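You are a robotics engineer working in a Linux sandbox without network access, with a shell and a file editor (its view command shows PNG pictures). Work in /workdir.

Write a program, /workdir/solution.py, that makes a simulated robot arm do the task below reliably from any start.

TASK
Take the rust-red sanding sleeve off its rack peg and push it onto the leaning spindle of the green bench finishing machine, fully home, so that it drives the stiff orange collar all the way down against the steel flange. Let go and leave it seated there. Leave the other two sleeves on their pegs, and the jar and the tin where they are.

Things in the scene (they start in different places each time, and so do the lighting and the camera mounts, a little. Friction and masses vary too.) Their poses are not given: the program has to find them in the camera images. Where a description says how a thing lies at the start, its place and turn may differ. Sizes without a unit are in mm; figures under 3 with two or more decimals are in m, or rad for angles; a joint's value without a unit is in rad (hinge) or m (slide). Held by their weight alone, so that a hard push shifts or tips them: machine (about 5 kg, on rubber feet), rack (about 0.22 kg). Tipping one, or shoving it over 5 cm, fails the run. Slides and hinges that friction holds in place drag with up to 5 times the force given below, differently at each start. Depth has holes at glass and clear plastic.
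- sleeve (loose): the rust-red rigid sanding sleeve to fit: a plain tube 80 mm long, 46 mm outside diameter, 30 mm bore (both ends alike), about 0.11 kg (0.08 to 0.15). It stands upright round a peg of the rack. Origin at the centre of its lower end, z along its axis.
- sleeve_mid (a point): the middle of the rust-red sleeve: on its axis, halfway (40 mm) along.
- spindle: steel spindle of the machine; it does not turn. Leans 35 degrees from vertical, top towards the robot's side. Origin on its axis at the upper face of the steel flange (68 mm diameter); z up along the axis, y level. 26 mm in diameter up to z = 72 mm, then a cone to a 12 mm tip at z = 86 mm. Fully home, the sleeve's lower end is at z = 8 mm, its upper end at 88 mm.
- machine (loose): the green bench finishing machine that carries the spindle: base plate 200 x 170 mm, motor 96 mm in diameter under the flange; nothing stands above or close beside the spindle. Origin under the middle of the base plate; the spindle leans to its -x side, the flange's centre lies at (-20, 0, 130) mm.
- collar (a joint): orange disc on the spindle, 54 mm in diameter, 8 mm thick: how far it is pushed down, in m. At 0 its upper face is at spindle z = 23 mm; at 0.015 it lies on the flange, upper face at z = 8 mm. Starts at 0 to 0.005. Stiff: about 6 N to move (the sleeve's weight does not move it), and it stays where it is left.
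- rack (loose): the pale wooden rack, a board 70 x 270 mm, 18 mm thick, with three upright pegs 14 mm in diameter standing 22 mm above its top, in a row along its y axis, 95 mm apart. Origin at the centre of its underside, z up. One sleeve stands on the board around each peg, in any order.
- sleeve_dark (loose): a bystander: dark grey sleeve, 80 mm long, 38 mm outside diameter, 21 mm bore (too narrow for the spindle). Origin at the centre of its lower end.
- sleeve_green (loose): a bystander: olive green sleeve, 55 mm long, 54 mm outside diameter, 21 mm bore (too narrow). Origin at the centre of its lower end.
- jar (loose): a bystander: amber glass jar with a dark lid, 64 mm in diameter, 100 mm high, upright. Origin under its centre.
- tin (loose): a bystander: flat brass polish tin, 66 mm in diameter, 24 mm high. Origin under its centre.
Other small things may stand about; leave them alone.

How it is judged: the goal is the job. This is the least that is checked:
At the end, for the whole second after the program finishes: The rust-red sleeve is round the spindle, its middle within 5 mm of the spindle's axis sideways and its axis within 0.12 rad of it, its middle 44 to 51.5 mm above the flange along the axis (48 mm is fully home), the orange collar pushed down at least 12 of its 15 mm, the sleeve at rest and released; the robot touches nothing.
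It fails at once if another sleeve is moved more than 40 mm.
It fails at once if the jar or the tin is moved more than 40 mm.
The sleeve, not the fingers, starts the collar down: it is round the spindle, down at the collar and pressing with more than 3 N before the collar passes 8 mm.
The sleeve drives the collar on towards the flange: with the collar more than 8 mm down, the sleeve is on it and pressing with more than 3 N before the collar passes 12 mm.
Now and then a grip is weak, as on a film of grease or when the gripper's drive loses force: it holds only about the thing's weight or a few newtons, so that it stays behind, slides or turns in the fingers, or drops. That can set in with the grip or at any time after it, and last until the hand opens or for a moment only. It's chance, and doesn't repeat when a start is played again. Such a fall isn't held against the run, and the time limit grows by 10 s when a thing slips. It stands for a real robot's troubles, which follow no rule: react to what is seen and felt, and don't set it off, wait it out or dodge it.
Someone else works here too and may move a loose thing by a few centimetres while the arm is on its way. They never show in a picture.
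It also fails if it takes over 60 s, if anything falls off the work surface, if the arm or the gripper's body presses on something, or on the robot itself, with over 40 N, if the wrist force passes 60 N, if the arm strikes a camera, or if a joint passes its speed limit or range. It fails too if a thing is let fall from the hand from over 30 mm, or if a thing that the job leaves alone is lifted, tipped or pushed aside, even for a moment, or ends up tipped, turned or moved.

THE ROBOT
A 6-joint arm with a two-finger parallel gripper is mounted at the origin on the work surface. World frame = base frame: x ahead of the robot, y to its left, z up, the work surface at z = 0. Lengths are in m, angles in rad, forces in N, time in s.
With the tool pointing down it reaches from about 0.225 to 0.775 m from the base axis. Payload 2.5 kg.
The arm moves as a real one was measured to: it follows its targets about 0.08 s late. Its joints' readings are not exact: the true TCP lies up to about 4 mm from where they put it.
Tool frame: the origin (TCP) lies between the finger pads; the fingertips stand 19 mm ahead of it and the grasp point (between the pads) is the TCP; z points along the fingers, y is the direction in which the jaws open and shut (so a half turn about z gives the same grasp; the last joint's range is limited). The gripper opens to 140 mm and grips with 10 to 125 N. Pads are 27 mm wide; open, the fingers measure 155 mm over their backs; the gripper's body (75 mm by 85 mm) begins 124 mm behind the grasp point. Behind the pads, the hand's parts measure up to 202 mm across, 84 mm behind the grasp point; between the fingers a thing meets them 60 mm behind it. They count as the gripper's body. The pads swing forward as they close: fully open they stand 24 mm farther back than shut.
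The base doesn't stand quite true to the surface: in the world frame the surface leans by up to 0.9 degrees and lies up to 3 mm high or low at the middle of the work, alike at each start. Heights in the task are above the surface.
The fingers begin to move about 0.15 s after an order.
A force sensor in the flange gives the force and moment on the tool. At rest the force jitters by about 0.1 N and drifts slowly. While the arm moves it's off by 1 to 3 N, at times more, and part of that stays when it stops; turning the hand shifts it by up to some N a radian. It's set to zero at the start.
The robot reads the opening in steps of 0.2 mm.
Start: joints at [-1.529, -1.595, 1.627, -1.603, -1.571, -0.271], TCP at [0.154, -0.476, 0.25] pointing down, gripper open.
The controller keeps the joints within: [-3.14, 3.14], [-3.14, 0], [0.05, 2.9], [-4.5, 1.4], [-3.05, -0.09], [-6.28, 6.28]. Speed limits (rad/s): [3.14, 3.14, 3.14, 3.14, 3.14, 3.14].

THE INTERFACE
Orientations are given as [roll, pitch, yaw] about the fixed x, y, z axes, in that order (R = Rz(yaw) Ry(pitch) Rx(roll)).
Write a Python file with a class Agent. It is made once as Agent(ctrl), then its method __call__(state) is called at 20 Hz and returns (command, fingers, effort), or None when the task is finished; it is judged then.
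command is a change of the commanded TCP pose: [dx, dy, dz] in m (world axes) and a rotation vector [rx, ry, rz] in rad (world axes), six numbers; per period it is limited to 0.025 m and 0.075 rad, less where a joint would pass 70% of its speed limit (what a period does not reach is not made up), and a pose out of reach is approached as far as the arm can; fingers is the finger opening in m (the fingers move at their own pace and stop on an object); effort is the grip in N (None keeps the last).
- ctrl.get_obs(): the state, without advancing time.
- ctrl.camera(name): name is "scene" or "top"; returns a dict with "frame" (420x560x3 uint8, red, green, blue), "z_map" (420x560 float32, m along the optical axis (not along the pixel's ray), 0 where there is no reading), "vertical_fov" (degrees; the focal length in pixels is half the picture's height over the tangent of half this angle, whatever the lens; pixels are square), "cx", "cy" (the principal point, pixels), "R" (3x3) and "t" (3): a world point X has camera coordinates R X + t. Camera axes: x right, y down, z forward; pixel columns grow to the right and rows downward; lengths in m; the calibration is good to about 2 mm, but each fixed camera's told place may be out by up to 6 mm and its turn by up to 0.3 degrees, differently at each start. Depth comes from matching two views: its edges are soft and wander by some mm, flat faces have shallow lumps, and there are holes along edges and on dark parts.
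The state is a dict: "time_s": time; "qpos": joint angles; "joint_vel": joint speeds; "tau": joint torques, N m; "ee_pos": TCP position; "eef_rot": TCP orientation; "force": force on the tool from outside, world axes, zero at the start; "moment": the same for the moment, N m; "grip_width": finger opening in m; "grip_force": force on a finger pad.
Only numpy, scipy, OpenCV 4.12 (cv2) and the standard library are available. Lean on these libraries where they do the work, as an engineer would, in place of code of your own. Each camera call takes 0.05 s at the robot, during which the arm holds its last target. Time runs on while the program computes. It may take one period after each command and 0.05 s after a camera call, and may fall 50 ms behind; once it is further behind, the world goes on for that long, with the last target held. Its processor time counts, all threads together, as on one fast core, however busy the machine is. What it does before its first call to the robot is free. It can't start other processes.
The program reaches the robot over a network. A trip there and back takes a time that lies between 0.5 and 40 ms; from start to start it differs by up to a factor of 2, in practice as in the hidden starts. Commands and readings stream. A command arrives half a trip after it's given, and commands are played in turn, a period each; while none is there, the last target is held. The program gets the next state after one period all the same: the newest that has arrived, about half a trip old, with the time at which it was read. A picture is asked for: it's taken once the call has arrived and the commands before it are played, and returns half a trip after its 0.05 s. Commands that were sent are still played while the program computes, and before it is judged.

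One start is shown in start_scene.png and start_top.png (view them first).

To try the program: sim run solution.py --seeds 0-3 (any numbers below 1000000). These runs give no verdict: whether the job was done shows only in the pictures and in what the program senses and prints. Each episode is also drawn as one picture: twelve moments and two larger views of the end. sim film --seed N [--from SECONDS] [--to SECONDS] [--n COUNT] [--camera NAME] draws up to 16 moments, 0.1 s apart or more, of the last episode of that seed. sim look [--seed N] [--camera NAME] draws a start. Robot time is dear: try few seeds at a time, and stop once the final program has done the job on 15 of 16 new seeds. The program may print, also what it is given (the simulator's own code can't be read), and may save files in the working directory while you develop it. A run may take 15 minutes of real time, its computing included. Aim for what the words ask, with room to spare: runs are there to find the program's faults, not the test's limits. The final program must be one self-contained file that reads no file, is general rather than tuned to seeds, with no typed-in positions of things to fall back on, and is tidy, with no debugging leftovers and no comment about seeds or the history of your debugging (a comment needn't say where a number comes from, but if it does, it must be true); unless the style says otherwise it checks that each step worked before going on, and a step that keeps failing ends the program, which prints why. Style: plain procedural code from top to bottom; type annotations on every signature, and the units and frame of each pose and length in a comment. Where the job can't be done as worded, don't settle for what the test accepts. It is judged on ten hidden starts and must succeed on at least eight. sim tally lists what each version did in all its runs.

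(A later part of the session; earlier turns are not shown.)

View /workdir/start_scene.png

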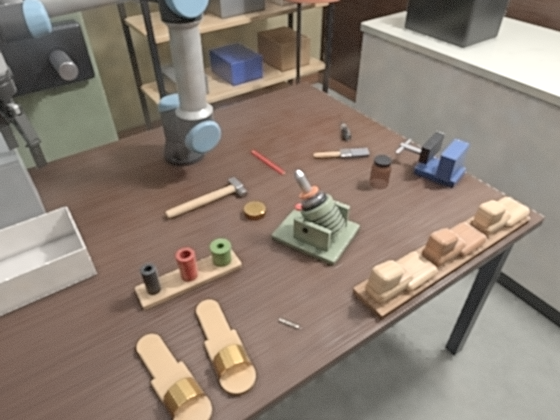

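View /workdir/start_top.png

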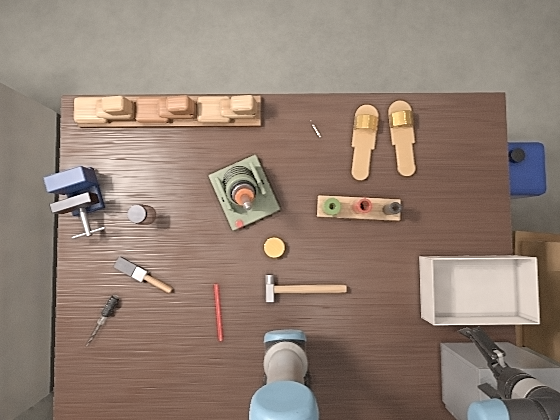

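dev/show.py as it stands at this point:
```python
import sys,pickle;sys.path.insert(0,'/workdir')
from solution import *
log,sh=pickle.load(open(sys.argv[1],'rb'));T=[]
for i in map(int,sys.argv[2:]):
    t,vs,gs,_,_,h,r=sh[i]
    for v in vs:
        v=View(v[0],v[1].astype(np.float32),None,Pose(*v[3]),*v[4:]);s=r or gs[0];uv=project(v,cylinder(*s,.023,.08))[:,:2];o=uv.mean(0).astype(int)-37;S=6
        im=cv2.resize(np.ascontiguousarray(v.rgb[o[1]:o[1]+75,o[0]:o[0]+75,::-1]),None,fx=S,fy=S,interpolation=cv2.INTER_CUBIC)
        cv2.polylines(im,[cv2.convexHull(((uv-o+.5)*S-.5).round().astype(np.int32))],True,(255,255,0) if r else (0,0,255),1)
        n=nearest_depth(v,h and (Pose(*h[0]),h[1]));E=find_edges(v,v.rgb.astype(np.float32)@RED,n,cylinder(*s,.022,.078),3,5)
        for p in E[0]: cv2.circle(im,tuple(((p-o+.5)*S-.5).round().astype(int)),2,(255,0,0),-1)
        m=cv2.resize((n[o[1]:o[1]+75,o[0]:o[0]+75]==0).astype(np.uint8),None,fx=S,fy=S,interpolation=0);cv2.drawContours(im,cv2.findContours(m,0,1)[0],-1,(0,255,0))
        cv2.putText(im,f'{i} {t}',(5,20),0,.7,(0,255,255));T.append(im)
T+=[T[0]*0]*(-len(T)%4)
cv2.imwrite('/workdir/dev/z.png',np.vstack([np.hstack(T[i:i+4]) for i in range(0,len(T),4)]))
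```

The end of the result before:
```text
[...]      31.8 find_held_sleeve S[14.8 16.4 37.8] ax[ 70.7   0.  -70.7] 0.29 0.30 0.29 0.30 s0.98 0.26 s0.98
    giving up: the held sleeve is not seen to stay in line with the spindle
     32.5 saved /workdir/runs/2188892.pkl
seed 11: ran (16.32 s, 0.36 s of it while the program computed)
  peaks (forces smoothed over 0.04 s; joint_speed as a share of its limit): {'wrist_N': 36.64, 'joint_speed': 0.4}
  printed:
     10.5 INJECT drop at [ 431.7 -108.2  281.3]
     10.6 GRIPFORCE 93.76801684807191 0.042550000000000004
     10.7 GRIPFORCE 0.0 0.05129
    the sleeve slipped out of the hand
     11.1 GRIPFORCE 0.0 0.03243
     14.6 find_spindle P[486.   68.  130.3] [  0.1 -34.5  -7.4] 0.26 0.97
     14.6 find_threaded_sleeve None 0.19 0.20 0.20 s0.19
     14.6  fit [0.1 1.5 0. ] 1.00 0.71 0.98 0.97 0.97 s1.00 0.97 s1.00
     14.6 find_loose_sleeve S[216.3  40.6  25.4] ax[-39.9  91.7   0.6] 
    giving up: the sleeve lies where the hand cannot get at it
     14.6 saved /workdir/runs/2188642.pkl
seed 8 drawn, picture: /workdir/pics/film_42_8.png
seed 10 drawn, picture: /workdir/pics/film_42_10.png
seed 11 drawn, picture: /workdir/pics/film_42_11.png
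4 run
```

```bash
cd /workdir; python3 -c "
import pickle,numpy as np
for f in ('2188971','2188892','2188642'):
  log,sh=pickle.load(open(f'runs/{f}.pkl','rb'));print(f,[(i,s[0]) for i,s in enumerate(sh)])
  for st,p,w in log:
    if np.linalg.norm(st['force'])>11: print(round(st['time_s'],2),round(w,4),round(st['grip_width'],4),round(st['grip_force'],1),st['force'].round(1),(st['ee_pos']*1e3).round(1))
"; python3 dev/show.py runs/2188971.pkl 11 13 16 17 ; cp dev/z.png dev/z1.png;python3 dev/show.py runs/2188892.pkl 13 16 18 20; python3 -c "
import cv2,numpy as np;cv2.imwrite('dev/z.png',np.vstack([cv2.imread('dev/z1.png'),cv2.imread('dev/z.png')]))"
```

View /workdir/dev/z.png

```text
2188971 [(0, '  0.0'), (1, '  0.0'), (2, '  0.0'), (3, '  0.0'), (4, '  3.8'), (5, '  4.8'), (6, '  7.7'), (7, '  8.5'), (8, ' 15.9'), (9, ' 15.9'), (10, ' 15.9'), (11, ' 20.5'), (12, ' 21.3'), (13, ' 25.2'), (14, ' 26.0'), (15, ' 31.8'), (16, ' 31.8'), (17, ' 33.9'), (18, ' 34.3'), (19, ' 34.8'), (20, ' 35.2')]
7.47 0.032 0.0439 79.1 [-1.8  2.2 14. ] [ 573.  -213.5   72.4]
15.05 0.08 0.08 8.4 [15.2  7.1  2.2] [ 157.9 -474.5  250.2]
15.1 0.08 0.0798 8.2 [14.6 16.4  4.5] [ 156.7 -474.   249.9]
15.15 0.08 0.0798 8.3 [16.  16.9  4.4] [ 156.1 -473.9  249.7]
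15.2 0.08 0.0798 8.4 [15.9 17.1  4.4] [ 156.  -473.9  249.7]
15.25 0.08 0.0798 8.3 [15.8 16.8  4.1] [ 156.  -473.9  249.7]
15.3 0.08 0.0798 8.3 [15.8 16.9  4.3] [ 156.  -473.8  249.7]
15.35 0.08 0.0798 8.3 [15.8 17.1  4.4] [ 156.  -473.8  249.7]
15.4 0.08 0.0798 8.3 [15.6 17.1  4.2] [ 156.  -473.8  249.7]
15.45 0.08 0.0798 8.3 [15.5 17.1  4.3] [ 156.  -473.8  249.7]
15.5 0.08 0.0798 8.3 [15.5 17.   4.4] [ 156.  -473.8  249.7]
15.55 0.08 0.0798 8.3 [15.7 17.2  4.2] [ 156.  -473.8  249.7]
15.6 0.08 0.0798 8.8 [16.6 18.1  3.8] [ 155.9 -473.9  249.7]
15.65 0.08 0.0798 10.5 [20.  21.4  3.4] [ 155.6 -474.2  249.8]
15.7 0.08 0.0798 12.2 [23.3 24.6  3.5] [ 155.3 -474.4  249.7]
15.75 0.08 0.0798 13.0 [24.6 26.5  4. ] [ 155.1 -474.5  249.7]
15.8 0.08 0.0798 13.2 [24.9 26.7  3.8] [ 155.1 -474.5  249.7]
15.85 0.08 0.0798 13.2 [24.9 26.5  4.1] [ 155.1 -474.5  249.7]
15.9 0.08 0.0798 13.2 [24.7 26.6  4. ] [ 155.1 -474.5  249.7]
16.26 0.062 0.0798 13.2 [24.7 26.6  3.8] [ 155.1 -474.5  249.7]
16.31 0.062 0.0798 12.8 [23.2 26.   3.2] [ 155.3 -474.4  249.7]
16.36 0.062 0.0798 11.1 [17.2 22.7  1.4] [ 155.9 -474.1  249.8]
16.41 0.062 0.0777 6.2 [-1.9 13.1  1.4] [ 156.9 -473.5  249.9]
18.16 0.062 0.0621 0.0 [10.8  1.4 -3.4] [401.   19.1 277.6]
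18.41 0.062 0.0621 0.0 [10.3  2.5 -3.3] [388.7  60.6 279.8]
20.21 0.062 0.0621 0.0 [ 9.9  2.6 -5.1] [386.6  73.1 114.2]
20.26 0.062 0.0621 0.0 [ 9.7  2.1 -4.9] [386.5  73.1 109.7]
20.87 0.062 0.0621 0.0 [10.4  3.3 -2.6] [380.   71.   99.9]
24.98 0.032 0.0453 19.4 [11.2  3.4  5.1] [319.8  51.5  36.6]
25.02 0.032 0.0432 55.0 [12.4  4.1 14.6] [319.9  51.5  36.7]
25.07 0.032 0.0414 88.2 [10.6  3.5  8.6] [319.9  51.4  37. ]
25.12 0.032 0.0414 88.2 [11.2  3.7  8.9] [319.9  51.4  37. ]
25.18 0.032 0.0414 88.2 [11.1  3.9  9. ] [319.9  51.4  37. ]
25.23 0.032 0.0414 88.2 [11.   3.4  9.2] [319.9  51.4  37. ]
25.43 0.032 0.0414 88.2 [11.   3.5  9. ] [319.9  51.4  37. ]
25.53 0.032 0.0412 88.8 [ 9.4  3.  -5.5] [319.8  51.5  37.4]
25.58 0.032 0.0412 88.8 [ 9.4  2.2 -5.6] [319.8  51.5  38.7]
25.63 0.032 0.0412 88.8 [10.   2.3 -5.1] [319.8  51.5  40.8]
25.68 0.032 0.0412 88.8 [10.2  1.8 -4.6] [319.8  51.5  43.3]
25.98 0.032 0.0412 88.8 [ 9.7  2.3 -4.9] [319.9  51.5  50.5]
26.03 0.032 0.0412 88.8 [ 9.7  2.2 -5. ] [319.9  51.5  50.5]
26.29 0.032 0.0412 88.8 [ 9.5  2.3 -5.4] [319.8  51.5  50.7]
26.34 0.032 0.0412 88.8 [10.3  2.7 -5.7] [319.7  51.5  51.8]
26.39 0.032 0.0412 88.8 [10.2  2.1 -5.4] [319.7  51.5  54.4]
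26.44 0.032 0.0412 88.8 [10.1  2.3 -5.7] [319.6  51.5  58.7]
26.49 0.032 0.0412 88.8 [10.3  3.6 -6.1] [319.7  51.5  64.7]
26.59 0.032 0.0412 88.8 [ 9.4  2.8 -7. ] [319.7  51.5  81.3]
26.64 0.032 0.0412 88.8 [ 9.6  3.  -5.4] [319.8  51.5  91.7]
26.69 0.032 0.0412 88.8 [ 9.7  3.4 -4.8] [319.8  51.5 103.2]
26.74 0.032 0.0412 88.8 [ 9.3  3.  -5.5] [319.9  51.5 115.7]
26.84 0.032 0.0412 88.8 [10.4  2.4 -5.6] [320.   51.5 142.9]
26.89 0.032 0.0412 88.8 [ 9.6  2.7 -5. ] [320.   51.5 157.1]
27.14 0.032 0.0412 88.8 [10.8  2.3 -4.8] [320.1  51.5 225.6]
27.19 0.032 0.0412 88.8 [ 9.9  2.5 -4.3] [320.1  51.5 237.2]
27.24 0.032 0.0412 88.8 [ 9.6  3.  -5. ] [320.1  51.5 247.8]
27.29 0.032 0.0412 88.8 [ 9.9  3.  -5.6] [320.1  51.5 257. ]
27.34 0.032 0.0412 88.8 [10.5  3.  -4.3] [320.   51.5 264.8]
27.39 0.032 0.0412 88.8 [ 9.9  2.2 -4.3] [320.   51.5 271. ]
27.54 0.032 0.0412 88.8 [ 9.9  2.5 -4.1] [320.   51.5 279.5]
27.64 0.032 0.0412 88.8 [ 9.9  2.4 -4.9] [319.9  51.5 279.9]
27.69 0.032 0.0412 88.8 [ 9.9  2.5 -4.9] [319.9  51.5 279.9]
27.74 0.032 0.0412 88.8 [ 9.7  2.4 -4.6] [319.9  51.5 279.9]
27.79 0.032 0.0412 88.8 [ 9.9  2.6 -4.8] [319.9  51.6 279.9]
27.84 0.032 0.0412 88.8 [ 9.8  2.4 -4.9] [320.   51.6 279.9]
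28.19 0.032 0.0412 88.8 [ 9.8  2.1 -4.5] [325.1  52.8 280. ]
28.29 0.032 0.0412 88.8 [ 9.2  3.1 -5.3] [327.9  53.5 280. ]
28.34 0.032 0.0412 88.8 [ 9.7  2.8 -5.2] [329.6  54.  280. ]
28.39 0.032 0.0412 88.8 [ 9.3  3.5 -5.5] [331.4  54.4 280. ]
28.44 0.032 0.0412 88.8 [10.   3.3 -5.2] [333.3  55.  280. ]
28.49 0.032 0.0412 88.8 [ 9.9  3.5 -5.9] [335.4  55.5 280. ]
28.54 0.032 0.0412 88.8 [10.4  4.9 -6.1] [337.6  56.1 280. ]
28.59 0.032 0.0412 88.8 [11.3  4.5 -5.2] [340.   56.7 280. ]
28.64 0.032 0.0412 88.8 [ 9.9  4.6 -4.9] [342.5  57.4 280.1]
28.69 0.032 0.0412 88.8 [ 9.9  4.5 -5. ] [345.1  58.1 280.1]
28.74 0.032 0.0412 88.8 [ 9.7  3.3 -5.3] [347.8  58.9 280.1]
28.79 0.032 0.0412 88.8 [ 9.6  4.8 -4.4] [350.7  59.7 280.1]
28.84 0.032 0.0412 88.8 [10.   5.9 -4.2] [353.6  60.5 280.1]
28.89 0.032 0.0412 88.8 [11.2  5.4 -5.5] [356.7  61.3 280.1]
28.94 0.032 0.0412 88.8 [11.5  6.3 -4.5] [359.9  62.2 280.1]
28.99 0.032 0.0412 88.8 [10.5  7.1 -4. ] [363.1  63.2 280.2]
29.04 0.032 0.0412 88.8 [11.3  6.6 -4.8] [366.5  64.1 280.2]
29.09 0.032 0.0412 88.8 [ 9.9  8.1 -5.8] [369.9  65.1 280.2]
29.14 0.032 0.0412 88.8 [ 9.4  8.1 -4.6] [373.5  66.2 280.2]
29.19 0.032 0.0412 88.8 [ 9.5 10.1 -5.1] [377.1  67.2 280.2]
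29.24 0.032 0.0412 88.8 [ 9.5  8.4 -5.2] [380.7  68.3 280.3]
29.29 0.032 0.0412 88.8 [ 9.2  9.8 -5.4] [384.4  69.4 280.3]
29.34 0.032 0.0412 88.8 [10.3 10.4 -5.4] [388.2  70.5 280.3]
29.39 0.032 0.0412 88.8 [ 8.1  8.8 -5.1] [392.   71.7 280.3]
29.44 0.032 0.0412 88.8 [ 7.8  9.8 -4.4] [395.9  72.9 280.4]
29.49 0.032 0.0412 88.8 [ 7.7 10.1 -5.6] [399.8  74.1 280.4]
29.54 0.032 0.0412 88.8 [ 8.  11.2 -5.7] [403.7  75.3 280.4]
29.59 0.032 0.0412 88.8 [ 7.9 11.6 -5.5] [407.6  76.6 280.4]
29.64 0.032 0.0412 88.8 [ 7.2 10.4 -5.5] [411.5  77.8 280.4]
29.69 0.032 0.0412 88.8 [ 6.7 11.6 -4.2] [415.5  79.1 280.5]
29.74 0.032 0.0412 88.8 [ 7.1 11.7 -4.9] [419.4  80.3 280.5]
29.79 0.032 0.0412 88.8 [ 5.8 11.9 -4.6] [423.4  81.6 280.5]
29.84 0.032 0.0412 88.8 [ 5.1 11.3 -4.5] [427.3  82.9 280.5]
29.89 0.032 0.0412 88.8 [ 5.5 11.  -4. ] [431.2  84.2 280.5]
29.94 0.032 0.0412 88.8 [ 4.4 12.4 -4.3] [435.   85.5 280.5]
29.99 0.032 0.0412 88.8 [ 4.2 11.7 -4.3] [438.8  86.7 280.6]
30.04 0.032 0.0412 88.8 [ 4.1 11.8 -3.7] [442.6  88.  280.6]
30.09 0.032 0.0412 88.8 [ 3.2 13.1 -4. ] [446.4  89.3 280.6]
30.14 0.032 0.0412 88.8 [ 3.8 12.7 -3.8] [450.1  90.5 280.6]
30.19 0.032 0.0412 88.8 [ 2.5 12.7 -3.8] [453.8  91.8 280.6]
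30.24 0.032 0.0412 88.8 [ 2.4 11.7 -5. ] [457.4  93.  280.6]
30.29 0.032 0.0412 88.8 [ 0.5 10.8 -4. ] [460.9  94.2 280.7]
30.34 0.032 0.0412 88.8 [ 1.  12.2 -3.8] [464.4  95.4 280.7]
30.39 0.032 0.0412 88.8 [ 1.2 11.6 -3.8] [467.8  96.6 280.7]
30.44 0.032 0.0412 88.8 [ 0.9 12.4 -3.8] [471.1  97.7 280.8]
30.49 0.032 0.0412 88.8 [ 0.4 12.1 -4.8] [474.4  98.9 280.8]
30.54 0.032 0.0412 88.8 [ 0.3 11.4 -5.1] [477.5 100.  280.9]
30.59 0.032 0.0412 88.8 [ 0.2 11.4 -4.4] [480.5 101.  280.9]
30.64 0.032 0.0412 88.8 [ 0.2 10.7 -4.1] [483.5 102.1 281. ]
30.69 0.032 0.0412 88.8 [ 0.3 11.2 -5.1] [486.3 103.1 281.1]
30.74 0.032 0.0412 88.8 [-0.5 10.8 -4.9] [489. 104. 281.]
30.79 0.032 0.0412 88.8 [-1.1 10.3 -4.5] [491.6 105.  281.1]
30.84 0.032 0.0412 88.8 [-1.1 11.4 -4.9] [494.  105.9 281.1]
30.99 0.032 0.0412 88.8 [-1.6 10.  -4.7] [500.6 108.3 281.2]
31.04 0.032 0.0412 88.8 [-1.3 10.2 -4. ] [502.5 109.  281.3]
2188892 [(0, '  0.0'), (1, '  0.0'), (2, '  0.0'), (3, '  0.0'), (4, '  3.5'), (5, '  4.5'), (6, '  7.4'), (7, ' 13.9'), (8, ' 13.9'), (9, ' 13.9'), (10, ' 18.5'), (11, ' 19.4'), (12, ' 23.4'), (13, ' 24.2'), (14, ' 27.2'), (15, ' 27.2'), (16, ' 29.4'), (17, ' 29.4'), (18, ' 30.5'), (19, ' 30.5'), (20, ' 31.3'), (21, ' 31.8'), (22, ' 31.8')]
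7.17 0.032 0.046 18.4 [-0.7  2.8 11.3] [ 448.1 -237.1   71. ]
7.22 0.032 0.0449 56.3 [-0.2  2.6 13.8] [ 448.2 -237.2   71.2]
13.06 0.08 0.08 7.5 [13.4 15.1  5.4] [ 156.7 -474.   249.9]
13.11 0.08 0.0798 8.6 [15.  17.4  5.8] [ 156.1 -474.   249.9]
13.16 0.08 0.0798 8.7 [15.7 17.7  6. ] [ 156.  -473.9  249.8]
13.21 0.08 0.0798 8.6 [15.5 17.6  5.7] [ 156.  -473.9  249.9]
13.26 0.08 0.0798 8.6 [15.4 17.7  5.4] [ 156.  -473.9  249.9]
13.31 0.08 0.0798 8.6 [15.5 17.4  5.5] [ 156.  -473.9  249.9]
13.36 0.08 0.0798 8.6 [15.3 17.3  5.2] [ 156.  -473.9  249.9]
13.41 0.08 0.0798 8.6 [15.4 17.3  5.6] [ 156.  -473.9  249.9]
13.46 0.08 0.0798 8.6 [15.3 17.3  5.4] [ 156.  -473.9  249.9]
13.51 0.08 0.0798 8.6 [15.1 17.4  5.4] [ 156.  -473.9  249.9]
13.56 0.08 0.0798 8.9 [15.9 18.2  5.2] [ 155.9 -474.   249.9]
13.61 0.08 0.0798 10.4 [18.6 20.9  5.4] [ 155.6 -474.2  249.9]
13.66 0.08 0.0798 12.3 [22.1 24.7  6.3] [ 155.3 -474.4  249.8]
13.71 0.08 0.0798 13.3 [24.  26.6  6.7] [ 155.1 -474.6  249.8]
13.76 0.08 0.0798 13.5 [23.9 27.   6.8] [ 155.1 -474.6  249.8]
13.81 0.08 0.0798 13.5 [24.  27.   6.5] [ 155.1 -474.6  249.8]
13.86 0.08 0.0798 13.5 [24.  27.   6.5] [ 155.1 -474.6  249.8]
14.28 0.062 0.0798 13.5 [24.1 27.   6.9] [ 155.1 -474.6  249.8]
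14.33 0.062 0.0798 13.3 [23.2 27.   6.9] [ 155.3 -474.5  249.8]
14.38 0.062 0.0798 12.8 [18.7 26.   6. ] [ 155.7 -474.5  249.9]
14.43 0.062 0.0791 10.7 [ 6.2 21.9  5.7] [ 156.8 -474.5  250. ]
2188642 [(0, '  0.0'), (1, '  0.0'), (2, '  0.0'), (3, '  0.0'), (4, '  3.2'), (5, '  4.2'), (6, '  7.1'), (7, '  8.0'), (8, ' 14.6'), (9, ' 14.6'), (10, ' 14.6')]
6.92 0.032 0.0446 49.1 [-1.1  1.8 13. ] [ 387.4 -314.8   71.8]
13.84 0.08 0.0798 11.3 [19.5 10.2  7.1] [ 157.1 -474.3  250.2]
13.89 0.08 0.0798 9.0 [15.5 17.4  6.6] [ 156.1 -473.9  249.8]
13.94 0.08 0.0798 9.0 [16.1 18.   5.9] [ 155.9 -473.9  249.8]
13.99 0.08 0.0798 8.7 [16.  17.4  5.5] [ 155.9 -473.9  249.8]
14.04 0.08 0.0798 8.6 [15.7 17.3  5.2] [ 156.  -473.9  249.8]
14.09 0.08 0.0798 8.5 [15.7 17.2  5.2] [ 156.  -473.9  249.8]
14.14 0.08 0.0798 8.5 [15.6 17.2  5.2] [ 156.  -473.9  249.8]
14.19 0.08 0.0798 8.5 [15.5 17.   5.1] [ 156.  -473.9  249.8]
14.24 0.08 0.0798 8.5 [15.5 17.2  5.1] [ 156.  -473.9  249.8]
14.29 0.08 0.0798 8.5 [15.6 17.   5.3] [ 156.  -473.9  249.8]
14.34 0.08 0.0798 8.9 [16.1 18.1  4.9] [ 155.9 -473.9  249.8]
14.39 0.08 0.0798 10.3 [18.7 20.6  4.9] [ 155.6 -474.2  249.9]
14.44 0.08 0.0798 12.2 [22.2 24.2  5.5] [ 155.3 -474.4  249.8]
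14.49 0.08 0.0798 13.2 [23.9 25.9  6.2] [ 155.1 -474.5  249.8]
14.54 0.08 0.0798 13.4 [24.4 26.5  6.1] [ 155.1 -474.6  249.8]
14.59 0.08 0.0798 13.4 [24.2 26.7  6.3] [ 155.1 -474.6  249.8]
14.64 0.08 0.0798 13.4 [24.4 26.6  6.4] [ 155.1 -474.6  249.8]
```

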